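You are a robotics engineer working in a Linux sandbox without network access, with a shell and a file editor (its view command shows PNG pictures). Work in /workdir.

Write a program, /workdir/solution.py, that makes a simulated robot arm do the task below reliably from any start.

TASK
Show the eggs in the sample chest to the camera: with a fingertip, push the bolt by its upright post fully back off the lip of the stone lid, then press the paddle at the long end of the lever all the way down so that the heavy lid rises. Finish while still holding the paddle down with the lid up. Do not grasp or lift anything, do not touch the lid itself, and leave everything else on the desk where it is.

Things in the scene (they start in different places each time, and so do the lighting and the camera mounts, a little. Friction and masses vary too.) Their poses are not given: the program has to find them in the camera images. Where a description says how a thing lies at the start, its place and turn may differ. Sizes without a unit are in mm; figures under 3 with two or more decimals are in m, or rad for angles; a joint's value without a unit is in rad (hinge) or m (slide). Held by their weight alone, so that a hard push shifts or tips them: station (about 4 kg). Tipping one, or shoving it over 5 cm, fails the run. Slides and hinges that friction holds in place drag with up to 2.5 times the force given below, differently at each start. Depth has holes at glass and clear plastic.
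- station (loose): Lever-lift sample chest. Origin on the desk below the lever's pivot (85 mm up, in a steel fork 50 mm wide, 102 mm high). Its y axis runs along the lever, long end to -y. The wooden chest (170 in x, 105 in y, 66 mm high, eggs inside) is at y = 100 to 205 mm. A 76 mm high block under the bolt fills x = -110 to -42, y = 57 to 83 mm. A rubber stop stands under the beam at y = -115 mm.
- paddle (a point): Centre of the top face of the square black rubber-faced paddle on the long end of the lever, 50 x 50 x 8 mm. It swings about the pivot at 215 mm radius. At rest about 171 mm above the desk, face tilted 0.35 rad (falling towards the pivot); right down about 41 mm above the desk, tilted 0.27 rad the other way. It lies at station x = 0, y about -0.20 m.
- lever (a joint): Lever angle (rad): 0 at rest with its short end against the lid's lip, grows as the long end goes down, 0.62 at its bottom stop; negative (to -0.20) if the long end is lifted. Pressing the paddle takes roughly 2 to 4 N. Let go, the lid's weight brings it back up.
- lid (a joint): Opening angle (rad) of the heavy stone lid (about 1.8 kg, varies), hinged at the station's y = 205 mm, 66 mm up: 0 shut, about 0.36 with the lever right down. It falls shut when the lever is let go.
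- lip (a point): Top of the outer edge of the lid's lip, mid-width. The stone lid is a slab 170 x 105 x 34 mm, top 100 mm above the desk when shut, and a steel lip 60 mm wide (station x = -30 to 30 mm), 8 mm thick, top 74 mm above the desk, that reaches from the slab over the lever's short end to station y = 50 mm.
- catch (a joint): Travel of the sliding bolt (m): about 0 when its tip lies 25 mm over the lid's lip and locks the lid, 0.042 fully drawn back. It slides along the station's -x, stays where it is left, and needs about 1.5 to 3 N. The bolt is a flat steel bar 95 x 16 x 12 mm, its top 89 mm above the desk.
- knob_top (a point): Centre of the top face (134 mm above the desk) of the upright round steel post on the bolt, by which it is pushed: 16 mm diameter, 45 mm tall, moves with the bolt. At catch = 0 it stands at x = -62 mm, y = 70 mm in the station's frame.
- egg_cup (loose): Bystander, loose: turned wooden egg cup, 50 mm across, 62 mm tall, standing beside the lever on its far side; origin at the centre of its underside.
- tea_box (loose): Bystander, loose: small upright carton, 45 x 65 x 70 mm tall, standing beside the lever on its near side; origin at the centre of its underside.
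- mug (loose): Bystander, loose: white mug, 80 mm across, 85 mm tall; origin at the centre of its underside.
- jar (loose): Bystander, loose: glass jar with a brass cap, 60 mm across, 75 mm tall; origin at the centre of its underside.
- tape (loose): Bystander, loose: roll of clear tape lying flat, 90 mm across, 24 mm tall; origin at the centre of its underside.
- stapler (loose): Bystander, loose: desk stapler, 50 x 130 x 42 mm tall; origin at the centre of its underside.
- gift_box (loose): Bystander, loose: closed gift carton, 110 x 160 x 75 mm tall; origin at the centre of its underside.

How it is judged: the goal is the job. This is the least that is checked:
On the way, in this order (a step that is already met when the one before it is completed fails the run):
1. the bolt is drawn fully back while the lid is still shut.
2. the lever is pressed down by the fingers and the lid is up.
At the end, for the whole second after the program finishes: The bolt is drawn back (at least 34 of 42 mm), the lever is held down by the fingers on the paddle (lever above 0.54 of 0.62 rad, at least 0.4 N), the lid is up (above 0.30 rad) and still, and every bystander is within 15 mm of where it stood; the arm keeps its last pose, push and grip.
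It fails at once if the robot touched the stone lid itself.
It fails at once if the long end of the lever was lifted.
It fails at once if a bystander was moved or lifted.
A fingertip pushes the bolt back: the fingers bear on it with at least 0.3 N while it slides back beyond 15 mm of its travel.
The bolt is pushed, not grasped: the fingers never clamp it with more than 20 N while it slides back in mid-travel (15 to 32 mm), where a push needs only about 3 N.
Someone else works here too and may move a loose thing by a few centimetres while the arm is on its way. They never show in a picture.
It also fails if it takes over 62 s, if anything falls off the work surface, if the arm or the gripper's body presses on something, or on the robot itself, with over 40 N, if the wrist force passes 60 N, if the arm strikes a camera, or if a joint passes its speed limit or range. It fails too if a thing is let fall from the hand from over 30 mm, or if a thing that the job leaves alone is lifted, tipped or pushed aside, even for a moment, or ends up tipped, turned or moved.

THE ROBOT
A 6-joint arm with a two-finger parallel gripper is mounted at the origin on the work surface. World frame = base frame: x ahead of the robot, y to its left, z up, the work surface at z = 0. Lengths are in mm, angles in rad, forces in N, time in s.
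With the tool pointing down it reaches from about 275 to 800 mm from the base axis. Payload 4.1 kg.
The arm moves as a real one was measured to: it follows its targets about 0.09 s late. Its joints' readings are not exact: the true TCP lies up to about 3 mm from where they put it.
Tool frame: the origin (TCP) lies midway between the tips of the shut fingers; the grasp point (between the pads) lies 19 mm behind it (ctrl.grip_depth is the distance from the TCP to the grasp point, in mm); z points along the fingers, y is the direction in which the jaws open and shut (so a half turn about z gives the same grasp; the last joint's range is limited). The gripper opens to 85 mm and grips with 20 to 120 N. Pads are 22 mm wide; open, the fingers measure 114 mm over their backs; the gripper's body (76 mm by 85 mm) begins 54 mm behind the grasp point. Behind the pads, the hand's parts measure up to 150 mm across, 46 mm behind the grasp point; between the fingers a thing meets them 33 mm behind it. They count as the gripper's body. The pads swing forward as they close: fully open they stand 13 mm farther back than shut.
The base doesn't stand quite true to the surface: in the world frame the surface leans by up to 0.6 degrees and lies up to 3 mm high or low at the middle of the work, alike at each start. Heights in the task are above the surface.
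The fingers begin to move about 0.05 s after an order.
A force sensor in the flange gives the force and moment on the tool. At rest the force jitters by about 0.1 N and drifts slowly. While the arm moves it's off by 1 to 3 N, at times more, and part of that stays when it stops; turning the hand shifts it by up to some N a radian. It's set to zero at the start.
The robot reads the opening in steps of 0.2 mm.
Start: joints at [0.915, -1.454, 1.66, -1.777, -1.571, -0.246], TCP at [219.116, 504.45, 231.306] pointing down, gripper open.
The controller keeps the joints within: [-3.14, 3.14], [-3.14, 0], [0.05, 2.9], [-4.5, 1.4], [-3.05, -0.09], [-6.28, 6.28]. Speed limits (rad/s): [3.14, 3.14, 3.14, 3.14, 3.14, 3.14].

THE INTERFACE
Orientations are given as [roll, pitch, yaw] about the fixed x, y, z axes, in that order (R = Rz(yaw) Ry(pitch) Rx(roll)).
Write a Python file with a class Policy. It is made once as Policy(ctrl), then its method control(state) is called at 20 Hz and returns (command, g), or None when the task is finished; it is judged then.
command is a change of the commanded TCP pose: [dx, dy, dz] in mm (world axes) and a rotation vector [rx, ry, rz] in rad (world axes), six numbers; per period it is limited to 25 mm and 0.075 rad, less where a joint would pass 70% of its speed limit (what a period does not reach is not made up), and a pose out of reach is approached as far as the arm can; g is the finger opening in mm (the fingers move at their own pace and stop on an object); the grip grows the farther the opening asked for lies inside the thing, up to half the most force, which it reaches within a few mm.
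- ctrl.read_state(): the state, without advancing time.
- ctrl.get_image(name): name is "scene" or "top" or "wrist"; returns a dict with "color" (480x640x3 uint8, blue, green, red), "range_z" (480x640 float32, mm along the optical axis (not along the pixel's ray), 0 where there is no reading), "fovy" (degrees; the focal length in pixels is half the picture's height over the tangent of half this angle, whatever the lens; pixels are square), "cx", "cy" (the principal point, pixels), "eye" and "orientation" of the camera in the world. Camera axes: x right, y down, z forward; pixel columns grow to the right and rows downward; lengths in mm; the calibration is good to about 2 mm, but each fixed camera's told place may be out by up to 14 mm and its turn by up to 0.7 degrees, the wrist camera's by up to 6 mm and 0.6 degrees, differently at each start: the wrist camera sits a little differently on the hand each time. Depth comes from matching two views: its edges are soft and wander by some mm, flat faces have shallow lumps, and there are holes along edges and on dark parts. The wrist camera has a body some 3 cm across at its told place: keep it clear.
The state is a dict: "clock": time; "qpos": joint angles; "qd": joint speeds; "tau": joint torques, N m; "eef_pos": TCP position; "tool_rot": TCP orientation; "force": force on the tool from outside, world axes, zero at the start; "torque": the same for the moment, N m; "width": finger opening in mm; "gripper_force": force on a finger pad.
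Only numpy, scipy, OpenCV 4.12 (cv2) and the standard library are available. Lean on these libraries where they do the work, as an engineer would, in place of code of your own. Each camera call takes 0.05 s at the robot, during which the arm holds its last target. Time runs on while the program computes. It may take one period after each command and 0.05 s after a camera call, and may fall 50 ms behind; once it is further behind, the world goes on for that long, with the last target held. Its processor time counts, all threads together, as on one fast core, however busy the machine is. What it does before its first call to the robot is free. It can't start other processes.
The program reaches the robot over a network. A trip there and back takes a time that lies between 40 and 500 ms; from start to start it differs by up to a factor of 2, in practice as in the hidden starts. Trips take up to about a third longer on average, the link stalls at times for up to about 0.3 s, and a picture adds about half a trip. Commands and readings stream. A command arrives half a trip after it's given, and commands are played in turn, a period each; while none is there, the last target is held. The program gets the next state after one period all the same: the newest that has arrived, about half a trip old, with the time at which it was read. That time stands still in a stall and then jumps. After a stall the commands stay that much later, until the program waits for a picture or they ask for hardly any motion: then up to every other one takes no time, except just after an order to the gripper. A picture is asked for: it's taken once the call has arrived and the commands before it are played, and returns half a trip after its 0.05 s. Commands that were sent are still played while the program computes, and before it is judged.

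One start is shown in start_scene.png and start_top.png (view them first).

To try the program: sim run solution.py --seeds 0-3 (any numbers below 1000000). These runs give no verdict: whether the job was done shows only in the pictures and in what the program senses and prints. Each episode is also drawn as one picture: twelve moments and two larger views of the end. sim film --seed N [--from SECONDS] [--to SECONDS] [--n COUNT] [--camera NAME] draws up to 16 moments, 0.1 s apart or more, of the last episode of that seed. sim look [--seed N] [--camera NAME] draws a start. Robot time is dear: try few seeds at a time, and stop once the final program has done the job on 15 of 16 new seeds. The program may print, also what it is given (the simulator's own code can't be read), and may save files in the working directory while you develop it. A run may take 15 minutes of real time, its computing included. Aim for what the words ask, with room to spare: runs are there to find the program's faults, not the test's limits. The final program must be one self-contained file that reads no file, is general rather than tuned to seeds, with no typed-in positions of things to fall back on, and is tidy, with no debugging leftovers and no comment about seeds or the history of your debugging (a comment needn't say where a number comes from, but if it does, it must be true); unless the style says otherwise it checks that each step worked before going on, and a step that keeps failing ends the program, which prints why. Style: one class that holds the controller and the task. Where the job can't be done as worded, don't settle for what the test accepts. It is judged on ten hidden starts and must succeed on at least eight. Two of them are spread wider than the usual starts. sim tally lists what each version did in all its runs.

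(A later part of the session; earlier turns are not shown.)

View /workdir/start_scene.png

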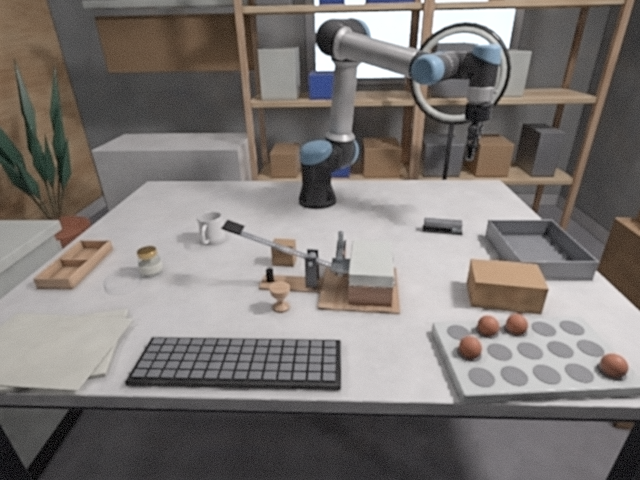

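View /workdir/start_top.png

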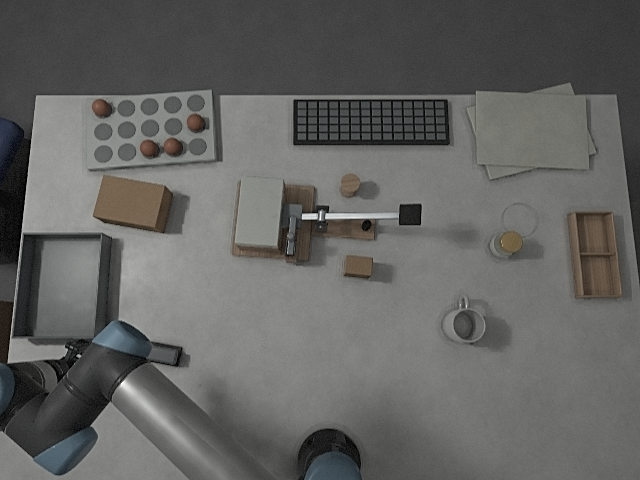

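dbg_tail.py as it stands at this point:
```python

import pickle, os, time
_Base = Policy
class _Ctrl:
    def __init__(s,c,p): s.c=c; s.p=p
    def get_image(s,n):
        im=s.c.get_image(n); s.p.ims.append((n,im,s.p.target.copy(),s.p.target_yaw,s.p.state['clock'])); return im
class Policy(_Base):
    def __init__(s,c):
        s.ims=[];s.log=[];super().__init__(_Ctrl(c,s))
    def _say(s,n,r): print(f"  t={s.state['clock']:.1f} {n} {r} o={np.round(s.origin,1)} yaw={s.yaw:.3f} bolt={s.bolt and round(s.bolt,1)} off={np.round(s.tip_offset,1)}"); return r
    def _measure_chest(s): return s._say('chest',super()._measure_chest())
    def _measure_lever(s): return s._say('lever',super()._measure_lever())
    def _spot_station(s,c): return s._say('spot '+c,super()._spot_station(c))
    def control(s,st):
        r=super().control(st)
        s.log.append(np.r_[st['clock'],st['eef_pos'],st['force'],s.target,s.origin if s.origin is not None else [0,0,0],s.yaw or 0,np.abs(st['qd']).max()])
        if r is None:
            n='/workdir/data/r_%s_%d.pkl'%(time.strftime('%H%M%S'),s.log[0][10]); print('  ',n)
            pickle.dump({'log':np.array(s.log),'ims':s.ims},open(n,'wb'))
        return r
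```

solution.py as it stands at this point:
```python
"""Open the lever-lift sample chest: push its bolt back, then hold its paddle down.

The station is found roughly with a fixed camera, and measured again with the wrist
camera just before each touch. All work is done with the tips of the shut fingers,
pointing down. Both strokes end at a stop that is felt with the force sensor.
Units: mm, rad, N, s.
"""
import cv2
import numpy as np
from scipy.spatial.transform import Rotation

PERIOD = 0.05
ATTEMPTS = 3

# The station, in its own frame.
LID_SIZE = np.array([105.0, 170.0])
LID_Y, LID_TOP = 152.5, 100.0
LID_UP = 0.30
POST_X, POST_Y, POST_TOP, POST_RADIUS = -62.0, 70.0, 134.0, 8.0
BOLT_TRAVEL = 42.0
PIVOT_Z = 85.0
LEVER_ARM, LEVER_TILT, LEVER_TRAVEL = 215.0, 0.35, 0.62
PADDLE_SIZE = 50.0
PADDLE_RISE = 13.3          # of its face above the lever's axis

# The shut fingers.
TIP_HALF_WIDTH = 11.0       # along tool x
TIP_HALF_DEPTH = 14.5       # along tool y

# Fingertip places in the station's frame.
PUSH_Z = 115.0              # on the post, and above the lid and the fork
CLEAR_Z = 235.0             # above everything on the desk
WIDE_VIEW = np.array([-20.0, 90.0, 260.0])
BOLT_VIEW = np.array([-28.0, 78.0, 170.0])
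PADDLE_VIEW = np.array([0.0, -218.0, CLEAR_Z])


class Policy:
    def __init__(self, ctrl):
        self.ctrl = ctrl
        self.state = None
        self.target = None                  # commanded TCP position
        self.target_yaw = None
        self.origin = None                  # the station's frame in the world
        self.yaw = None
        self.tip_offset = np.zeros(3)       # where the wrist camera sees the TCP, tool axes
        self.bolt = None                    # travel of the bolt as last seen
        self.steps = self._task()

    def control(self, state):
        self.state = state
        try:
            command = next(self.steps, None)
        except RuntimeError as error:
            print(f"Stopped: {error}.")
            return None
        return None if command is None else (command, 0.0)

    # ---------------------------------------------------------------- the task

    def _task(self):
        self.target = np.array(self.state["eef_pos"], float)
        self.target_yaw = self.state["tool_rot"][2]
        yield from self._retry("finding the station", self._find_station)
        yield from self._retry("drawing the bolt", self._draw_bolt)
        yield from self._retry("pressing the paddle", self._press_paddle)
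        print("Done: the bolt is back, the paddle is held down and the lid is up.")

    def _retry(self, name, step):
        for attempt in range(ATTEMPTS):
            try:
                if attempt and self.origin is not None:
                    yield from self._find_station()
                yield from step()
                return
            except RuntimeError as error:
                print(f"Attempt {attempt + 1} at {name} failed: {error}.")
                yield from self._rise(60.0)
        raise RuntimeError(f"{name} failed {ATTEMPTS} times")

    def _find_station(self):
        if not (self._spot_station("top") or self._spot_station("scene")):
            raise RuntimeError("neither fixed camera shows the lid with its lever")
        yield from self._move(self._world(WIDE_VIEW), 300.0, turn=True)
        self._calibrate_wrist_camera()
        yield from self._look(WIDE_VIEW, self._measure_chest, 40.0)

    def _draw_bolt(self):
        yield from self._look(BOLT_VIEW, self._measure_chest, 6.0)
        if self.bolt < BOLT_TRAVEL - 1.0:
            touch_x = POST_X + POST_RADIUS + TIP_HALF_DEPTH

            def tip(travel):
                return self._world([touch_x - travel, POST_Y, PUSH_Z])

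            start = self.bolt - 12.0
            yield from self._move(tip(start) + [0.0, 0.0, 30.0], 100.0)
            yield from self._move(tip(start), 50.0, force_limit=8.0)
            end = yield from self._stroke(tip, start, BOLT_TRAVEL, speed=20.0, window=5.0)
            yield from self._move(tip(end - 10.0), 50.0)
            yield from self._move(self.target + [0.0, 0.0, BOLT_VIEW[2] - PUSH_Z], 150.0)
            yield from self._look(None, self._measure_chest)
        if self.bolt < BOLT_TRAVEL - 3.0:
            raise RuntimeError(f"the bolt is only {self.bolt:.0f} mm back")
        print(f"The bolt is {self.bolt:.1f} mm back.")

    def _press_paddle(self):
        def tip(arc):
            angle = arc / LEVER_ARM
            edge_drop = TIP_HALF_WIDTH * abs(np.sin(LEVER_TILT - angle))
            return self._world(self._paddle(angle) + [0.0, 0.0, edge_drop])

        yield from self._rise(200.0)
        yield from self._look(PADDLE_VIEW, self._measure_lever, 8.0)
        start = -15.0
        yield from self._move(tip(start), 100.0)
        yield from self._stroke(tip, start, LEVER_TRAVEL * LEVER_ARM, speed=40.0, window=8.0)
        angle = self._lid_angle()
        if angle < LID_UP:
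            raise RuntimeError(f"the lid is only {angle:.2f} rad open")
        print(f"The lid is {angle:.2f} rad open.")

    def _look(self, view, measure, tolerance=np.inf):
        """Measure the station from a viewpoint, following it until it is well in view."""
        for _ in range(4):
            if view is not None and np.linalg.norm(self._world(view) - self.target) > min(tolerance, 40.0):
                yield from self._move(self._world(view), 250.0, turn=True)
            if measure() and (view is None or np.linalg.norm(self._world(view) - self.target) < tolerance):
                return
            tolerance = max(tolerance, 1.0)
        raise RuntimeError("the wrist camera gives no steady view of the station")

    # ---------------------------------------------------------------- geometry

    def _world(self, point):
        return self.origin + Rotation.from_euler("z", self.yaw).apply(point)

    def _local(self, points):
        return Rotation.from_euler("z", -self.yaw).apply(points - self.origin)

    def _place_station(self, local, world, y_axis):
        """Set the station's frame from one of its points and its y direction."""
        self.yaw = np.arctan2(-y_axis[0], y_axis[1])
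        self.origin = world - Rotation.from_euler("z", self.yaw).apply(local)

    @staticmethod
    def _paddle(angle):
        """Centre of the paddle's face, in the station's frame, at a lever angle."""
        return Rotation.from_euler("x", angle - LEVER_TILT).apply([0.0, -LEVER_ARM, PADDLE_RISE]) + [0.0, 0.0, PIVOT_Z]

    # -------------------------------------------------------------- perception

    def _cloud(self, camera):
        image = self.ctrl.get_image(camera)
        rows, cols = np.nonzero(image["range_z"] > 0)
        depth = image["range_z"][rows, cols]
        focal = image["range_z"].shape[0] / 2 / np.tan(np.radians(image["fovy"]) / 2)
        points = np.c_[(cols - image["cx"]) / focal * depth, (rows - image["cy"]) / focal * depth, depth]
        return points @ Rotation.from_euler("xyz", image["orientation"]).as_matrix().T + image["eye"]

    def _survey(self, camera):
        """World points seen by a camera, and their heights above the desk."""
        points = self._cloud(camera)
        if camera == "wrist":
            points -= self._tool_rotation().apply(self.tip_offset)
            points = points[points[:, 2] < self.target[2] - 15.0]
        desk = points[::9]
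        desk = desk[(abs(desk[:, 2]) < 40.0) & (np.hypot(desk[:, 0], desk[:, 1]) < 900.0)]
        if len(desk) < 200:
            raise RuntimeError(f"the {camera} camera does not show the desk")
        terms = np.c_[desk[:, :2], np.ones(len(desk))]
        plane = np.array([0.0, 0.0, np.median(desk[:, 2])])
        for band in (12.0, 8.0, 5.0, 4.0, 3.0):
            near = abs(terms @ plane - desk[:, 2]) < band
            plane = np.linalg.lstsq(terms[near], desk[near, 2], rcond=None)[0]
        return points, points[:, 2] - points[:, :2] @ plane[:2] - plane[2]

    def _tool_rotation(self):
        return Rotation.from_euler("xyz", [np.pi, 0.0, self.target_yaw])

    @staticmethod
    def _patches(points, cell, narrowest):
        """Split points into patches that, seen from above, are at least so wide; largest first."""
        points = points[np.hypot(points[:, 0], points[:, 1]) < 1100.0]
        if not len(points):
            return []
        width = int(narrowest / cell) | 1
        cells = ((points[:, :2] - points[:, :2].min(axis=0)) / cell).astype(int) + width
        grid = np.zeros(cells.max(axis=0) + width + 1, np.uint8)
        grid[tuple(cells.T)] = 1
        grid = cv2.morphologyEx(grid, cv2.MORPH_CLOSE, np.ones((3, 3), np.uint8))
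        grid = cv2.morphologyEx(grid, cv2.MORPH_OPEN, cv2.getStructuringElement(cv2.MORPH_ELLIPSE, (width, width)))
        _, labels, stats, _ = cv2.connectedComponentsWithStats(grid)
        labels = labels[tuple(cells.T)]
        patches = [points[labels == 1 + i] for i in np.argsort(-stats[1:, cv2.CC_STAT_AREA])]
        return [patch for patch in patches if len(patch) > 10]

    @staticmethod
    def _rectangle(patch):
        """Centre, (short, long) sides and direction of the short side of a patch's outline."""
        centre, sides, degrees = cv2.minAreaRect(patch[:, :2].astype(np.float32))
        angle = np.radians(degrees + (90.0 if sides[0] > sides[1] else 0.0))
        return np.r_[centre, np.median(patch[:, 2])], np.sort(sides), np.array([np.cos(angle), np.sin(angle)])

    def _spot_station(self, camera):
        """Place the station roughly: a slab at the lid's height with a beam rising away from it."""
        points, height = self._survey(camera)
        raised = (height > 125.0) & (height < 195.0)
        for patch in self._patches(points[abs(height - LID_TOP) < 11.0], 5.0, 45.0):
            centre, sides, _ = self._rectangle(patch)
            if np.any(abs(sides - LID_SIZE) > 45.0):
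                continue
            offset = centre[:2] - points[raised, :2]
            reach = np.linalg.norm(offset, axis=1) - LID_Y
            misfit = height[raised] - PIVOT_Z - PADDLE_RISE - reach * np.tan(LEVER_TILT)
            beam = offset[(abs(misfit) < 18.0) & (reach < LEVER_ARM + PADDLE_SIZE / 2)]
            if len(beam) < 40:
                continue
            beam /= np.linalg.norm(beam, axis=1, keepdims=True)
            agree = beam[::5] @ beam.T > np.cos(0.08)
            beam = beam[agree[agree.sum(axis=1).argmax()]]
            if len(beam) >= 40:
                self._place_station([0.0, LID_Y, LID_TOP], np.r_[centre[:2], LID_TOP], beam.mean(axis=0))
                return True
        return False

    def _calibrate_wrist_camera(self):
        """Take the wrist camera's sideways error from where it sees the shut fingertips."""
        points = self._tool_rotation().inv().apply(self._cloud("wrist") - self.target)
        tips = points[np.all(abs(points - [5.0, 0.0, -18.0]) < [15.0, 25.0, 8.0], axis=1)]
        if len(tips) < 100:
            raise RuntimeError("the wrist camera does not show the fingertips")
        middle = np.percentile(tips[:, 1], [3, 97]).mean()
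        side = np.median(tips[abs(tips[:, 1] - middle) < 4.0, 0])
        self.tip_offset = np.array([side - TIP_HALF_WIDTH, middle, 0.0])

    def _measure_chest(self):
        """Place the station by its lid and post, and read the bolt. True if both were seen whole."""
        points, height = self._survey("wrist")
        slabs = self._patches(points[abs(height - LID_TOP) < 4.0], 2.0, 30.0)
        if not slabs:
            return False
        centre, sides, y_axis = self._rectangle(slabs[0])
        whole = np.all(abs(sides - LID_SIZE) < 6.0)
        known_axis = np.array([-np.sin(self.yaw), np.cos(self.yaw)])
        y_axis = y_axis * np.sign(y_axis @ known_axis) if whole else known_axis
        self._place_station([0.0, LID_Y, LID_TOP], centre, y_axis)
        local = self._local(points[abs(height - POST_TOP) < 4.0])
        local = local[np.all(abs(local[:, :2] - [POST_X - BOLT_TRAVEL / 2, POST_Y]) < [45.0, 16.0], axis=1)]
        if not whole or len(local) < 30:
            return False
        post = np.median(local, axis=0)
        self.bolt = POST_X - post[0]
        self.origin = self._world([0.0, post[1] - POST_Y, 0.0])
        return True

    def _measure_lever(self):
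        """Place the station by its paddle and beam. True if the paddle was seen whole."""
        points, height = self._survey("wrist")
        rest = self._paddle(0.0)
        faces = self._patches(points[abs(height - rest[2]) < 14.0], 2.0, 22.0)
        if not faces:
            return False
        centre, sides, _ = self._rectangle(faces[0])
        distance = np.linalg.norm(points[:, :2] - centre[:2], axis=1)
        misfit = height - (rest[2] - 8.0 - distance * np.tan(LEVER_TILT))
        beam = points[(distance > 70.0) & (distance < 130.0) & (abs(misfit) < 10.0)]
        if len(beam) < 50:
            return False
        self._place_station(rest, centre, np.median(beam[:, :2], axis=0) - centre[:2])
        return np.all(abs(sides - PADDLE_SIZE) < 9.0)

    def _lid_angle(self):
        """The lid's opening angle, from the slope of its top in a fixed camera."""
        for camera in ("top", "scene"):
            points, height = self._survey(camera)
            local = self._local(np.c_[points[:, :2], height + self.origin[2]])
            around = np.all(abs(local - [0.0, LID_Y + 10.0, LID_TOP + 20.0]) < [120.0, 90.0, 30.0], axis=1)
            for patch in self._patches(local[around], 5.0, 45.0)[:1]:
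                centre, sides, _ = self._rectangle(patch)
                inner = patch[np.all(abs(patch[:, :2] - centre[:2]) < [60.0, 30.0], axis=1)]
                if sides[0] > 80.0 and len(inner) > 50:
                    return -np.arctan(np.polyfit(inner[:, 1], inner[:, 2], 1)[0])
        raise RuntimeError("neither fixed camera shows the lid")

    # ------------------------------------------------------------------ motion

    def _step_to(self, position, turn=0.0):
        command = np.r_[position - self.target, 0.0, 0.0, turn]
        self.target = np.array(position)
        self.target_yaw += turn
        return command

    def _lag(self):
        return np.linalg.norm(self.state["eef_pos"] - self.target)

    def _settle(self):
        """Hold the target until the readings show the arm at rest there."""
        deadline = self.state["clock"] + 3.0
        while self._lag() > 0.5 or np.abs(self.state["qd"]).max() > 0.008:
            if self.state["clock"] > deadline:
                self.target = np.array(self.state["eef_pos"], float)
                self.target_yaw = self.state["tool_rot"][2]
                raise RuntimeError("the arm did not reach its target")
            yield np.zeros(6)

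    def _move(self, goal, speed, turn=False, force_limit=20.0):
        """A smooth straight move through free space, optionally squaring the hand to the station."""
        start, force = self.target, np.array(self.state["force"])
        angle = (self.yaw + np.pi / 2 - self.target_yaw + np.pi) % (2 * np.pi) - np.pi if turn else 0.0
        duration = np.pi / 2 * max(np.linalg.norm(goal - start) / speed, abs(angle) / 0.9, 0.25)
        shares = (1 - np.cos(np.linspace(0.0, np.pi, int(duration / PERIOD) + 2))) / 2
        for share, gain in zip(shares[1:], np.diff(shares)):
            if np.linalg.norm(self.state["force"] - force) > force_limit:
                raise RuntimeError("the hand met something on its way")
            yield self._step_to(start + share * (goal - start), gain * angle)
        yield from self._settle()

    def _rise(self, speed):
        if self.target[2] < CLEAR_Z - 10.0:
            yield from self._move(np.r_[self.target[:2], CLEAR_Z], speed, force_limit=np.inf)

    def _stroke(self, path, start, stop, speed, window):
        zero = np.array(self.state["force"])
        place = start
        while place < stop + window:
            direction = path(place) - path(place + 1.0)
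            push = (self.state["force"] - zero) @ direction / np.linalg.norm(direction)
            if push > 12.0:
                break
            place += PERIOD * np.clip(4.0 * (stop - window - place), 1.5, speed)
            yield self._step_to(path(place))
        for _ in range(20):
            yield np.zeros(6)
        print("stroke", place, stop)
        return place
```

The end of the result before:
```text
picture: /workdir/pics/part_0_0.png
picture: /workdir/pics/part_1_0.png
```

```bash
cd /workdir; cat > t.py <<'E'
import pickle,time,cProfile,numpy as np
from solution import *
d=pickle.load(open('data/p0.pkl','rb'))
class C:
    def get_image(s,n): return d[n]
p=Policy(C())
for i in range(3):
    t=time.process_time();w=time.time();p._spot_station('top');print(time.process_time()-t,time.time()-w)
cProfile.run("p._spot_station('top')",sort='tottime')
E
python3 t.py | head -22; env | grep -i thread
```

```text
3.0464190550000003 1.6555993556976318
0.14270316700000052 0.0360417366027832
0.12834726799999974 0.03249382972717285
         481 function calls in 0.036 seconds

   Ordered by: internal time

   ncalls  tottime  percall  cumtime  percall filename:lineno(function)
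        1    0.013    0.013    0.020    0.020 solution.py:153(_cloud)
        1    0.007    0.007    0.030    0.030 solution.py:161(_survey)
        4    0.004    0.001    0.006    0.001 _index_tricks_impl.py:344(__getitem__)
        1    0.003    0.003    0.035    0.035 solution.py:205(_spot_station)
        5    0.002    0.000    0.002    0.000 _linalg.py:2442(lstsq)
        1    0.002    0.002    0.002    0.002 {method 'nonzero' of 'numpy.ndarray' objects}
       18    0.001    0.000    0.001    0.000 {built-in method numpy.array}
        1    0.001    0.001    0.035    0.035 <string>:1(<module>)
        9    0.001    0.000    0.001    0.000 {built-in method builtins.abs}
        1    0.000    0.000    0.001    0.001 solution.py:181(_patches)
        2    0.000    0.000    0.000    0.000 {method 'partition' of 'numpy.ndarray' objects}
        2    0.000    0.000    0.000    0.000 {morphologyEx}
       11    0.000    0.000    0.000    0.000 {method 'reduce' of 'numpy.ufunc' objects}
        1    0.000    0.000    0.000    0.000 {minAreaRect}
```

```bash
cd /workdir; python3 - <<'E'
s=open('solution.py').read()
def rep(a,b):
    global s
    assert s.count(a)==1,a
    s=s.replace(a,b)
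rep('''        return Rotation.from_euler("z", -self.yaw).apply(points - self.origin)
''','''        return self._rotate(Rotation.from_euler("z", -self.yaw), points - self.origin)

    @staticmethod
    def _rotate(rotation, points):
        # einsum stays on one thread; a matrix product's idle threads would cost processor time.
        return np.einsum("ij,nj->ni", rotation.as_matrix(), points)
''')
rep('points @ Rotation.from_euler("xyz", image["orientation"]).as_matrix().T','self._rotate(Rotation.from_euler("xyz", image["orientation"]), points)')
rep('desk = points[::9]','desk = points[::101]')
rep('len(desk) < 200','len(desk) < 100')
rep('points[:, 2] - points[:, :2] @ plane[:2] - plane[2]','points[:, 2] - plane[0] * points[:, 0] - plane[1] * points[:, 1] - plane[2]')
rep('''            agree = beam[::5] @ beam.T > np.cos(0.08)
''','''            agree = np.einsum("mi,ni->mn", beam[::5], beam) > np.cos(0.08)
''')
rep('self._tool_rotation().inv().apply(self._cloud("wrist") - self.target)','self._rotate(self._tool_rotation().inv(), self._cloud("wrist") - self.target)')
rep('self._patches(local[around], 5.0, 45.0)','self._patches(local[around], 5.0, 70.0)')
rep('        self.steps = self._task()','        self.steps = self._task()\n        cv2.setNumThreads(1)')
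open('solution.py','w').write(s)
E
sed -i "s/if r is None:/if r is None or 60<st['clock']<60.4:/" dbg_tail.py
python3 t.py | head -3; cat solution.py dbg_tail.py > dbg.py; sim run dbg.py --seeds 2-3
```

```text
1.6562472209999999 1.7520864009857178
0.06716519599999993 0.06766986846923828
0.06768190400000007 0.0676887035369873
seed 2: ran (37.63 s, 0.99 s of it while the program computed)
  peaks (forces smoothed over 0.04 s; joint_speed as a share of its limit): {'wrist_N': 15.71, 'joint_speed': 0.32}
  printed:
      t=0.0 spot top True o=[626.3  79.4  -0. ] yaw=0.339 bolt=None off=[0. 0. 0.]
      t=3.7 chest True o=[616.   79.1  -2.8] yaw=0.329 bolt=7.6 off=[-5.  2.  0.]
      t=5.2 chest True o=[616.4  80.8  -2.2] yaw=0.338 bolt=8.4 off=[-5.  2.  0.]
    stroke 47.03127761175796 42.0
      t=19.6 chest True o=[614.9  79.7  -1.9] yaw=0.331 bolt=43.5 off=[-5.  2.  0.]
    The bolt is 43.5 mm back.
      t=23.2 lever True o=[615.1  73.2   1.3] yaw=0.334 bolt=43.5 off=[-5.  2.  0.]
    stroke 134.3849621395775 133.3
    The lid is 0.34 rad open.
    Done: the bolt is back, the paddle is held down and the lid is up.
       /workdir/data/r_063318_626.pkl
seed 3: ran (43.17 s, 2.77 s of it while the program computed)
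  peaks (forces smoothed over 0.04 s; joint_speed as a share of its limit): {'wrist_N': 13.79, 'joint_speed': 0.29}
  printed:
      t=0.0 spot top True o=[611.2 -52.1   0. ] yaw=0.206 bolt=None off=[0. 0. 0.]
      t=5.8 chest True o=[609.7 -41.2   2.3] yaw=0.199 bolt=0.5 off=[0.1 1.1 0. ]
      t=7.6 chest True o=[611.2 -40.5   2.5] yaw=0.205 bolt=1.2 off=[0.1 1.1 0. ]
    stroke 47.02241668553734 42.0
      t=22.4 chest True o=[608.8 -41.4   2.3] yaw=0.200 bolt=42.4 off=[0.1 1.1 0. ]
    The bolt is 42.4 mm back.
      t=26.0 lever True o=[606.8 -48.1   6.3] yaw=0.209 bolt=42.4 off=[0.1 1.1 0. ]
    stroke 138.13496213957694 133.3
    The lid is 0.36 rad open.
    Done: the bolt is back, the paddle is held down and the lid is up.
       /workdir/data/r_063322_611.pkl
seed 2 drawn, picture: /workdir/pics/film_10_2.png
seed 3 drawn, picture: /workdir/pics/film_10_3.png
2 run
```

```bash
cd /workdir; cat > l.py <<'E'
import pickle,sys,numpy as np
from scipy.spatial.transform import Rotation as R
np.set_printoptions(precision=2,suppress=True,linewidth=150)
for f in sys.argv[1:]:
    L=pickle.load(open(f,'rb'))['log'];print(f)
    for i,r in enumerate(L):
        Ri=R.from_euler('z',-r[13]);p=Ri.apply(r[1:4]-r[10:13]);t=Ri.apply(r[7:10]-r[10:13])
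        F=Ri.apply(r[4:7])
        if (p[2]<120 or (p[1]<-150 and p[2]<195)) and i%6==0: print('%.2f'%r[0],p,t,F,'%.3f'%r[14])
E
python3 l.py data/r_063318_626.pkl data/r_063322_611.pkl
python3 - <<'E'
import cProfile,pickle,sys
sys.path.insert(0,'/workdir')
from solution import *
d=pickle.load(open('/workdir/data/p0.pkl','rb'))
class C:
    def get_image(s,n): return d[n]
p=Policy(C())
import pstats
cProfile.run("p._spot_station('top')",'/tmp/pr');pstats.Stats('/tmp/pr').sort_stats('tottime').print_stats(4)
E
```

```text
data/r_063318_626.pkl
7.33 [-35.89  70.02 117.64] [-35.86  70.   115.  ] [ 0.07  1.1  -0.51] 0.068
7.62 [-35.86  70.   115.  ] [-37.86  70.   115.  ] [ 0.21  0.81 -0.05] 0.002
7.92 [-37.96  70.   115.  ] [-43.86  70.   115.  ] [ 0.24  0.4  -0.05] 0.055
8.23 [-44.27  70.01 115.03] [-49.86  70.   115.  ] [0.26 0.81 0.19] 0.057
8.53 [-50.09  69.99 115.06] [-55.86  70.   115.  ] [ 3.77  0.49 -1.31] 0.057
8.83 [-56.07  70.   115.09] [-61.86  70.   115.  ] [ 3.63 -0.09 -0.9 ] 0.058
9.12 [-61.9   70.04 115.08] [-67.86  70.   115.  ] [ 3.8   0.39 -1.25] 0.055
9.42 [-67.74  70.05 115.08] [-73.53  70.   115.  ] [ 3.03  1.01 -0.99] 0.055
9.73 [-73.5   70.09 115.11] [-75.72  70.   115.  ] [ 3.26  1.02 -0.75] 0.033
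10.03 [-75.54  70.08 115.1 ] [-76.33  70.   115.  ] [ 3.2   1.41 -0.54] 0.009
10.32 [-76.13  70.08 115.09] [-76.78  70.   115.  ] [ 3.54  1.   -1.43] 0.003
10.62 [-76.56  70.08 115.1 ] [-77.23  70.   115.  ] [ 3.5   1.09 -1.12] 0.005
10.93 [-77.02  70.06 115.09] [-77.68  70.   115.  ] [ 3.48  0.64 -1.1 ] 0.004
11.23 [-77.48  70.07 115.09] [-78.13  70.   115.  ] [ 3.32  1.07 -1.15] 0.003
11.53 [-77.92  70.08 115.07] [-78.58  70.   115.  ] [ 3.36  0.85 -0.96] 0.003
11.83 [-78.38  70.07 115.09] [-79.03  70.   115.  ] [ 3.65  0.6  -0.65] 0.004
12.13 [-78.83  70.08 115.13] [-79.48  70.   115.  ] [ 3.71  0.84 -1.01] 0.005
12.43 [-79.27  70.08 115.09] [-79.93  70.   115.  ] [ 3.97  0.95 -0.98] 0.005
12.72 [-79.71  70.08 115.1 ] [-80.38  70.   115.  ] [ 3.64  0.73 -0.6 ] 0.004
13.03 [-80.19  70.08 115.08] [-80.83  70.   115.  ] [ 3.73  0.69 -0.95] 0.003
13.33 [-80.63  70.1  115.08] [-81.28  70.   115.  ] [ 3.18  0.8  -0.52] 0.004
13.63 [-81.08  70.07 115.09] [-81.73  70.   115.  ] [ 3.66  0.7  -0.43] 0.004
13.93 [-81.52  70.09 115.11] [-82.18  70.   115.  ] [ 4.05  0.97 -0.93] 0.003
14.23 [-81.98  70.1  115.1 ] [-82.63  70.   115.  ] [ 3.82  1.01 -0.79] 0.005
14.53 [-82.43  70.11 115.1 ] [-83.08  70.   115.  ] [ 3.76  1.28 -1.13] 0.004
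14.83 [-82.88  70.09 115.1 ] [-83.53  70.   115.  ] [ 3.74  1.28 -0.98] 0.005
15.12 [-83.31  70.09 115.1 ] [-83.98  70.   115.  ] [ 3.69  1.67 -0.8 ] 0.004
15.43 [-83.76  70.1  115.11] [-84.43  70.   115.  ] [ 3.96  1.71 -0.68] 0.004
15.73 [-84.06  70.1  115.15] [-84.88  70.   115.  ] [ 6.68  1.63 -1.57] 0.005
16.03 [-84.32  70.12 115.18] [-85.33  70.   115.  ] [ 8.82  1.87 -2.91] 0.004
16.33 [-84.76  70.12 115.18] [-85.78  70.   115.  ] [ 9.44  1.81 -3.16] 0.005
16.63 [-85.22  70.08 115.18] [-86.23  70.   115.  ] [ 9.52  1.81 -3.25] 0.005
16.79 [-85.44  70.1  115.19] [-86.53  70.   115.  ] [ 9.58  1.17 -3.65] 0.005
17.23 [-85.98  70.09 115.17] [-86.53  70.   115.  ] [ 8.33  1.29 -3.35] 0.001
17.53 [-86.    70.12 115.16] [-86.53  70.   115.  ] [ 8.38  1.19 -3.63] 0.001
17.82 [-85.99  70.09 115.16] [-86.53  70.   115.  ] [ 8.48  1.52 -3.55] 0.002
18.12 [-85.83  70.16 115.15] [-78.  70. 115.] [ 6.09  1.65 -2.41] 0.022
18.42 [-78.05  69.99 115.03] [-76.53  70.   115.  ] [-0.05  0.79 -0.11] 0.067
18.73 [-76.56  70.01 115.04] [-76.53  70.   135.38] [ 0.15  1.03 -0.52] 0.014
24.24 [   0.18 -193.54  194.65] [  -0.   -190.91  189.25] [0.61 0.85 0.19] 0.165
24.58 [   0.01 -190.91  189.26] [   0.   -193.62  183.6 ] [ 0.31 -0.16  0.35] 0.001
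24.89 [   0.03 -194.13  182.5 ] [  -0.   -198.59  172.08] [ 0.93 -0.08  0.35] 0.078
25.19 [   0.07 -198.9   171.48] [  -0.   -202.93  160.29] [0.05 1.48 1.66] 0.082
25.49 [   0.05 -203.27  159.71] [   0.   -206.65  148.26] [-1.46  1.02  3.39] 0.083
25.78 [   0.05 -206.9   148.02] [   0.   -209.72  136.04] [-0.04  0.93  2.88] 0.086
26.08 [   0.03 -209.96  135.79] [  -0.   -212.14  123.65] [-0.95  0.01  2.84] 0.087
26.39 [   0.01 -212.44  123.07] [  -0.   -213.89  111.15] [-1.71  0.29  2.42] 0.087
26.69 [  -0.02 -214.16  110.51] [  -0.   -214.98   98.56] [-1.49 -0.18  2.84] 0.091
26.98 [  -0.08 -215.15   98.63] [   0.   -215.41   87.14] [-2.32  0.35  2.31] 0.085
27.28 [  -0.06 -215.54   86.86] [  -0.   -215.16   75.73] [-1.56  0.62  2.3 ] 0.081
27.58 [  -0.01 -215.2    75.43] [  -0.   -214.24   64.35] [-1.33  0.59  1.99] 0.085
27.89 [  -0.01 -214.25   63.74] [   0.   -212.95   54.87] [-1.3   0.24  2.95] 0.084
28.18 [  -0.04 -213.06   54.86] [   0.   -212.46   51.92] [-0.77  0.13  2.35] 0.039
28.49 [  -0.04 -212.61   52.02] [  -0.   -212.32   51.15] [-0.87  0.07  1.92] 0.010
28.78 [  -0.02 -212.51   51.36] [   0.   -212.24   50.73] [-0.4  -0.63  2.33] 0.002
29.09 [  -0.03 -212.42   50.91] [   0.   -212.16   50.31] [-0.7  -0.39  1.85] 0.004
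29.39 [  -0.03 -212.35   50.49] [   0.   -212.09   49.89] [-0.92 -0.58  2.15] 0.003
29.68 [  -0.03 -212.28   50.09] [   0.   -212.01   49.46] [-1.06 -0.48  2.11] 0.003
29.98 [  -0.02 -212.19   49.66] [  -0.   -211.93   49.04] [-1.13 -0.75  2.09] 0.004
30.29 [  -0.03 -212.1    49.23] [   0.   -211.84   48.62] [-1.15 -0.45  2.25] 0.004
30.58 [  -0.03 -212.04   48.82] [   0.   -211.76   48.2 ] [-0.81 -0.48  2.33] 0.004
30.89 [  -0.04 -211.95   48.39] [  -0.   -211.68   47.78] [-1.24 -0.49  2.12] 0.004
31.19 [  -0.02 -211.86   47.99] [   0.   -211.6    47.36] [-1.39 -0.55  2.23] 0.003
31.48 [  -0.03 -211.81   47.58] [   0.   -211.51   46.94] [-0.89 -0.43  1.93] 0.002
31.78 [  -0.04 -211.72   47.13] [  -0.   -211.42   46.52] [-0.96 -0.26  1.96] 0.002
32.08 [  -0.04 -211.64   46.7 ] [  -0.   -211.34   46.1 ] [-0.92 -0.23  1.37] 0.004
32.38 [  -0.04 -211.55   46.3 ] [   0.   -211.25   45.68] [-0.87  0.    1.7 ] 0.003
32.68 [  -0.03 -211.46   45.88] [   0.   -211.16   45.26] [-1.28 -0.36  1.83] 0.004
32.98 [  -0.02 -211.36   45.44] [   0.   -211.07   44.84] [-1.35  0.09  1.77] 0.003
33.29 [  -0.01 -211.26   45.01] [  -0.   -210.98   44.42] [-1.32 -0.39  1.95] 0.005
33.59 [  -0.01 -211.26   44.72] [  -0.   -210.89   44.  ] [-2.12 -0.07  3.49] 0.003
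33.89 [   0.03 -211.25   44.5 ] [  -0.   -210.8    43.58] [-3.   -0.18  6.47] 0.003
34.19 [   0.1  -211.25   44.35] [   0.   -210.7    43.16] [-3.52  0.04  8.68] 0.006
34.47 [   0.11 -211.24   44.16] [  -0.   -210.61   42.74] [-4.18  0.33 11.01] 0.004
34.78 [   0.24 -211.21   44.  ] [  -0.   -210.53   42.4 ] [-4.77  0.32 13.2 ] 0.004
35.09 [   0.34 -211.21   43.89] [  -0.   -210.53   42.4 ] [-4.72  0.63 15.12] 0.002
35.39 [   0.34 -211.22   43.91] [  -0.   -210.53   42.4 ] [-4.88  0.76 14.84] 0.001
35.68 [   0.35 -211.21   43.93] [  -0.   -210.53   42.4 ] [-4.53  0.76 15.32] 0.002
data/r_063322_611.pkl
9.84 [-28.77  70.01 116.28] [-28.73  70.   115.  ] [-0.74  0.07 -0.83] 0.046
10.15 [-28.72  69.99 115.02] [-32.73  70.   115.  ] [-0.69  0.11 -0.32] 0.002
10.45 [-32.33  69.98 114.99] [-38.73  70.   115.  ] [-1.36  0.44 -0.83] 0.057
10.74 [-38.15  69.98 115.01] [-44.73  70.   115.  ] [-0.14 -0.06 -1.19] 0.055
11.05 [-44.15  70.02 115.05] [-50.73  70.   115.  ] [ 2.18  0.08 -1.63] 0.055
11.35 [-50.13  70.02 115.05] [-56.73  70.   115.  ] [ 2.14  0.6  -2.27] 0.055
11.65 [-56.13  70.04 115.05] [-62.73  70.   115.  ] [ 2.16  0.56 -1.86] 0.056
11.95 [-62.13  70.04 115.06] [-68.73  70.   115.  ] [ 2.99  0.83 -2.3 ] 0.055
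12.25 [-68.13  70.06 115.05] [-74.06  70.   115.  ] [ 2.46  0.46 -1.72] 0.056
12.55 [-73.57  70.08 115.06] [-75.86  70.   115.  ] [ 1.72  1.07 -1.73] 0.034
12.83 [-75.53  70.08 115.07] [-76.4  70.  115. ] [ 1.73  0.89 -1.65] 0.010
13.15 [-76.18  70.09 115.06] [-76.85  70.   115.  ] [ 1.96  1.15 -2.  ] 0.005
13.45 [-76.61  70.08 115.07] [-77.3  70.  115. ] [ 1.83  1.28 -2.06] 0.004
13.75 [-77.07  70.08 115.07] [-77.75  70.   115.  ] [ 1.94  1.21 -1.72] 0.003
14.04 [-77.5   70.09 115.07] [-78.2  70.  115. ] [ 2.11  1.33 -1.79] 0.003
14.35 [-77.97  70.08 115.07] [-78.65  70.   115.  ] [ 2.22  1.12 -1.82] 0.005
14.65 [-78.41  70.08 115.07] [-79.1  70.  115. ] [ 1.79  1.41 -1.9 ] 0.004
14.95 [-78.86  70.08 115.06] [-79.55  70.   115.  ] [ 1.77  1.68 -1.87] 0.005
15.25 [-79.33  70.1  115.04] [-80.  70. 115.] [ 1.67  1.57 -1.58] 0.005
15.55 [-79.77  70.1  115.05] [-80.45  70.   115.  ] [ 1.91  1.2  -2.02] 0.003
15.84 [-80.2   70.11 115.07] [-80.9  70.  115. ] [ 2.37  1.02 -1.61] 0.004
16.15 [-80.67  70.09 115.05] [-81.35  70.   115.  ] [ 2.4   0.96 -1.53] 0.005
16.45 [-81.12  70.1  115.07] [-81.8  70.  115. ] [ 2.12  0.9  -1.1 ] 0.004
16.75 [-81.58  70.1  115.05] [-82.25  70.   115.  ] [ 1.83  0.87 -1.5 ] 0.005
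17.05 [-82.02  70.12 115.06] [-82.7  70.  115. ] [ 1.73  1.38 -1.36] 0.005
17.35 [-82.46  70.1  115.07] [-83.15  70.   115.  ] [ 2.22  1.36 -1.17] 0.004
17.65 [-82.92  70.1  115.06] [-83.6  70.  115. ] [ 2.33  1.37 -1.29] 0.005
17.93 [-83.32  70.1  115.07] [-84.05  70.   115.  ] [ 3.19  1.48 -1.6 ] 0.003
18.25 [-83.59  70.12 115.12] [-84.5  70.  115. ] [ 6.31  1.02 -2.87] 0.004
18.55 [-83.95  70.12 115.14] [-84.95  70.   115.  ] [ 7.85  0.72 -3.68] 0.005
18.85 [-84.38  70.11 115.14] [-85.4  70.  115. ] [ 7.08  0.86 -3.49] 0.005
19.14 [-84.77  70.11 115.16] [-85.85  70.   115.  ] [ 8.13  0.79 -4.34] 0.004
19.44 [-85.25  70.1  115.16] [-86.3  70.  115. ] [ 8.06  0.76 -3.5 ] 0.004
19.75 [-85.71  70.1  115.17] [-86.52  70.   115.  ] [ 7.83  0.85 -3.45] 0.003
20.05 [-85.98  70.1  115.14] [-86.52  70.   115.  ] [ 8.05  0.75 -3.26] 0.001
20.33 [-85.98  70.1  115.15] [-86.52  70.   115.  ] [ 7.84  1.01 -3.13] 0.002
20.64 [-85.96  70.1  115.16] [-86.14  70.   115.  ] [ 7.9   1.03 -3.13] 0.002
20.95 [-85.7   70.15 115.12] [-76.9  70.  115. ] [ 4.76  1.16 -1.83] 0.028
21.25 [-77.51  69.98 115.  ] [-76.52  70.   115.  ] [-0.85 -0.27 -0.37] 0.050
21.55 [-76.51  70.02 115.  ] [-76.52  70.   135.38] [-0.87 -0.22 -0.27] 0.001
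27.23 [   0.13 -193.32  194.08] [   0.   -190.91  189.25] [-0.79  0.23 -0.97] 0.163
27.52 [   0.01 -190.9   189.24] [   0.   -192.74  185.49] [-1.23 -0.13 -1.22] 0.001
27.82 [   0.06 -192.41  186.35] [  -0.   -197.8   174.02] [-1.11 -0.54 -0.77] 0.071
28.13 [   0.02 -197.6   174.51] [   0.   -202.25  162.27] [-0.86  1.13  0.81] 0.079
28.43 [   0.04 -202.19  163.  ] [   0.   -206.07  150.28] [-0.73  0.18  1.45] 0.081
28.73 [  -0.01 -206.2   151.06] [  -0.   -209.25  138.09] [-1.21 -1.3   1.72] 0.084
29.02 [  -0.   -209.29  139.58] [  -0.   -211.78  125.73] [-0.67 -1.37  1.75] 0.086
29.32 [  -0.01 -211.92  127.24] [   0.   -213.65  113.24] [-1.75 -1.61  2.22] 0.089
29.63 [   0.02 -213.88  114.4 ] [   0.   -214.85  100.66] [-0.5  -1.43  1.56] 0.088
29.93 [   0.02 -215.14  102.22] [  -0.   -215.38   89.04] [-0.03 -2.4   1.96] 0.092
30.23 [   0.01 -215.74   90.13] [   0.   -215.24   77.63] [-1.02 -1.97  1.78] 0.083
30.52 [   0.04 -215.65   79.34] [  -0.   -214.44   66.24] [-1.08 -1.89  0.59] 0.083
30.83 [   0.04 -214.88   67.29] [  -0.   -213.11   55.87] [-0.74 -1.84  1.98] 0.083
31.12 [   0.01 -213.53   56.88] [   0.   -212.5    52.19] [-0.29 -1.98  0.65] 0.057
31.43 [   0.02 -212.85   52.57] [   0.   -212.33   51.22] [-0.43 -1.86  0.51] 0.015
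31.73 [   0.04 -212.67   51.49] [   0.   -212.25   50.8 ] [-0.69 -2.19  0.68] 0.004
32.03 [   0.02 -212.6    51.06] [  -0.   -212.18   50.38] [-0.42 -2.1   0.97] 0.003
32.33 [   0.04 -212.5    50.64] [  -0.   -212.1    49.96] [-0.77 -1.81  0.32] 0.004
32.63 [   0.04 -212.42   50.22] [  -0.   -212.02   49.54] [-0.73 -2.15  0.63] 0.003
32.93 [   0.04 -212.34   49.79] [   0.   -211.94   49.11] [-0.53 -1.94  0.65] 0.004
33.23 [   0.02 -212.27   49.37] [   0.   -211.86   48.69] [-0.53 -1.88  0.96] 0.005
33.52 [   0.03 -212.19   48.98] [   0.   -211.78   48.27] [-0.51 -1.86  0.73] 0.005
33.83 [   0.04 -212.1    48.56] [   0.   -211.69   47.85] [-0.3  -1.84  0.45] 0.004
34.12 [   0.04 -212.02   48.13] [   0.   -211.61   47.43] [-0.49 -1.65  0.62] 0.003
34.43 [   0.03 -211.94   47.7 ] [  -0.   -211.52   47.01] [-0.55 -1.47  0.69] 0.003
34.73 [   0.02 -211.88   47.28] [   0.   -211.44   46.59] [-0.16 -1.8   0.53] 0.004
35.03 [   0.04 -211.78   46.85] [  -0.   -211.35   46.17] [-0.3  -1.69  0.03] 0.003
35.33 [   0.03 -211.67   46.42] [  -0.   -211.26   45.75] [-0.41 -1.59  0.29] 0.004
35.62 [   0.04 -211.58   46.02] [  -0.   -211.18   45.33] [-0.35 -1.95  0.67] 0.003
35.92 [   0.03 -211.48   45.57] [   0.   -211.09   44.91] [-0.12 -1.74  0.86] 0.004
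36.23 [   0.03 -211.37   45.15] [   0.   -211.     44.49] [-0.45 -1.83  0.65] 0.002
36.53 [   0.03 -211.32   44.75] [   0.   -210.91   44.07] [-0.39 -1.64  0.38] 0.004
36.83 [   0.04 -211.21   44.32] [   0.   -210.81   43.65] [-0.7  -1.66  0.91] 0.002
37.12 [   0.03 -211.12   43.91] [  -0.   -210.72   43.23] [-0.18 -1.59  0.77] 0.004
37.43 [   0.03 -211.04   43.47] [  -0.   -210.63   42.81] [-0.02 -1.88  1.  ] 0.003
37.73 [   0.02 -210.93   43.05] [   0.   -210.53   42.4 ] [-0.06 -1.79  0.81] 0.003
38.03 [   0.03 -210.83   42.66] [  -0.   -210.43   41.98] [-0.6  -1.69  0.72] 0.002
38.33 [   0.02 -210.74   42.2 ] [  -0.   -210.34   41.56] [-0.29 -2.01  0.73] 0.003
38.63 [   0.03 -210.65   41.8 ] [   0.   -210.24   41.14] [-0.5  -2.24  0.89] 0.003
38.93 [   0.03 -210.55   41.41] [  -0.   -210.14   40.72] [-0.77 -2.04  0.65] 0.005
39.23 [   0.07 -210.55   41.12] [   0.   -210.04   40.31] [-0.83 -1.97  2.57] 0.004
39.53 [   0.12 -210.55   40.95] [   0.   -209.94   39.89] [-1.49 -1.69  5.  ] 0.004
39.82 [   0.15 -210.55   40.74] [   0.   -209.84   39.47] [-2.13 -1.37  7.68] 0.003
40.12 [   0.19 -210.52   40.53] [  -0.   -209.74   39.05] [-3.22 -1.62  9.88] 0.003
40.43 [   0.23 -210.54   40.38] [  -0.   -209.7    38.91] [-3.95 -1.11 12.37] 0.003
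40.73 [   0.25 -210.55   40.34] [  -0.   -209.7    38.91] [-4.43 -1.21 13.13] 0.002
41.02 [   0.25 -210.53   40.33] [  -0.   -209.7    38.91] [-4.51 -1.26 13.69] 0.001
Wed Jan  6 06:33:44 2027    /tmp/pr

         852 function calls (844 primitive calls) in 2.135 seconds

   Ordered by: internal time
   List reduced from 148 to 4 due to restriction <4>

   ncalls  tottime  percall  cumtime  percall filename:lineno(function)
        1    1.013    1.013    1.966    1.966 /workdir/solution.py:159(_cloud)
        2    0.405    0.202    0.405    0.202 {built-in method numpy._core._multiarray_umath.c_einsum}
        1    0.176    0.176    0.176    0.176 {method 'nonzero' of 'numpy.ndarray' objects}
```

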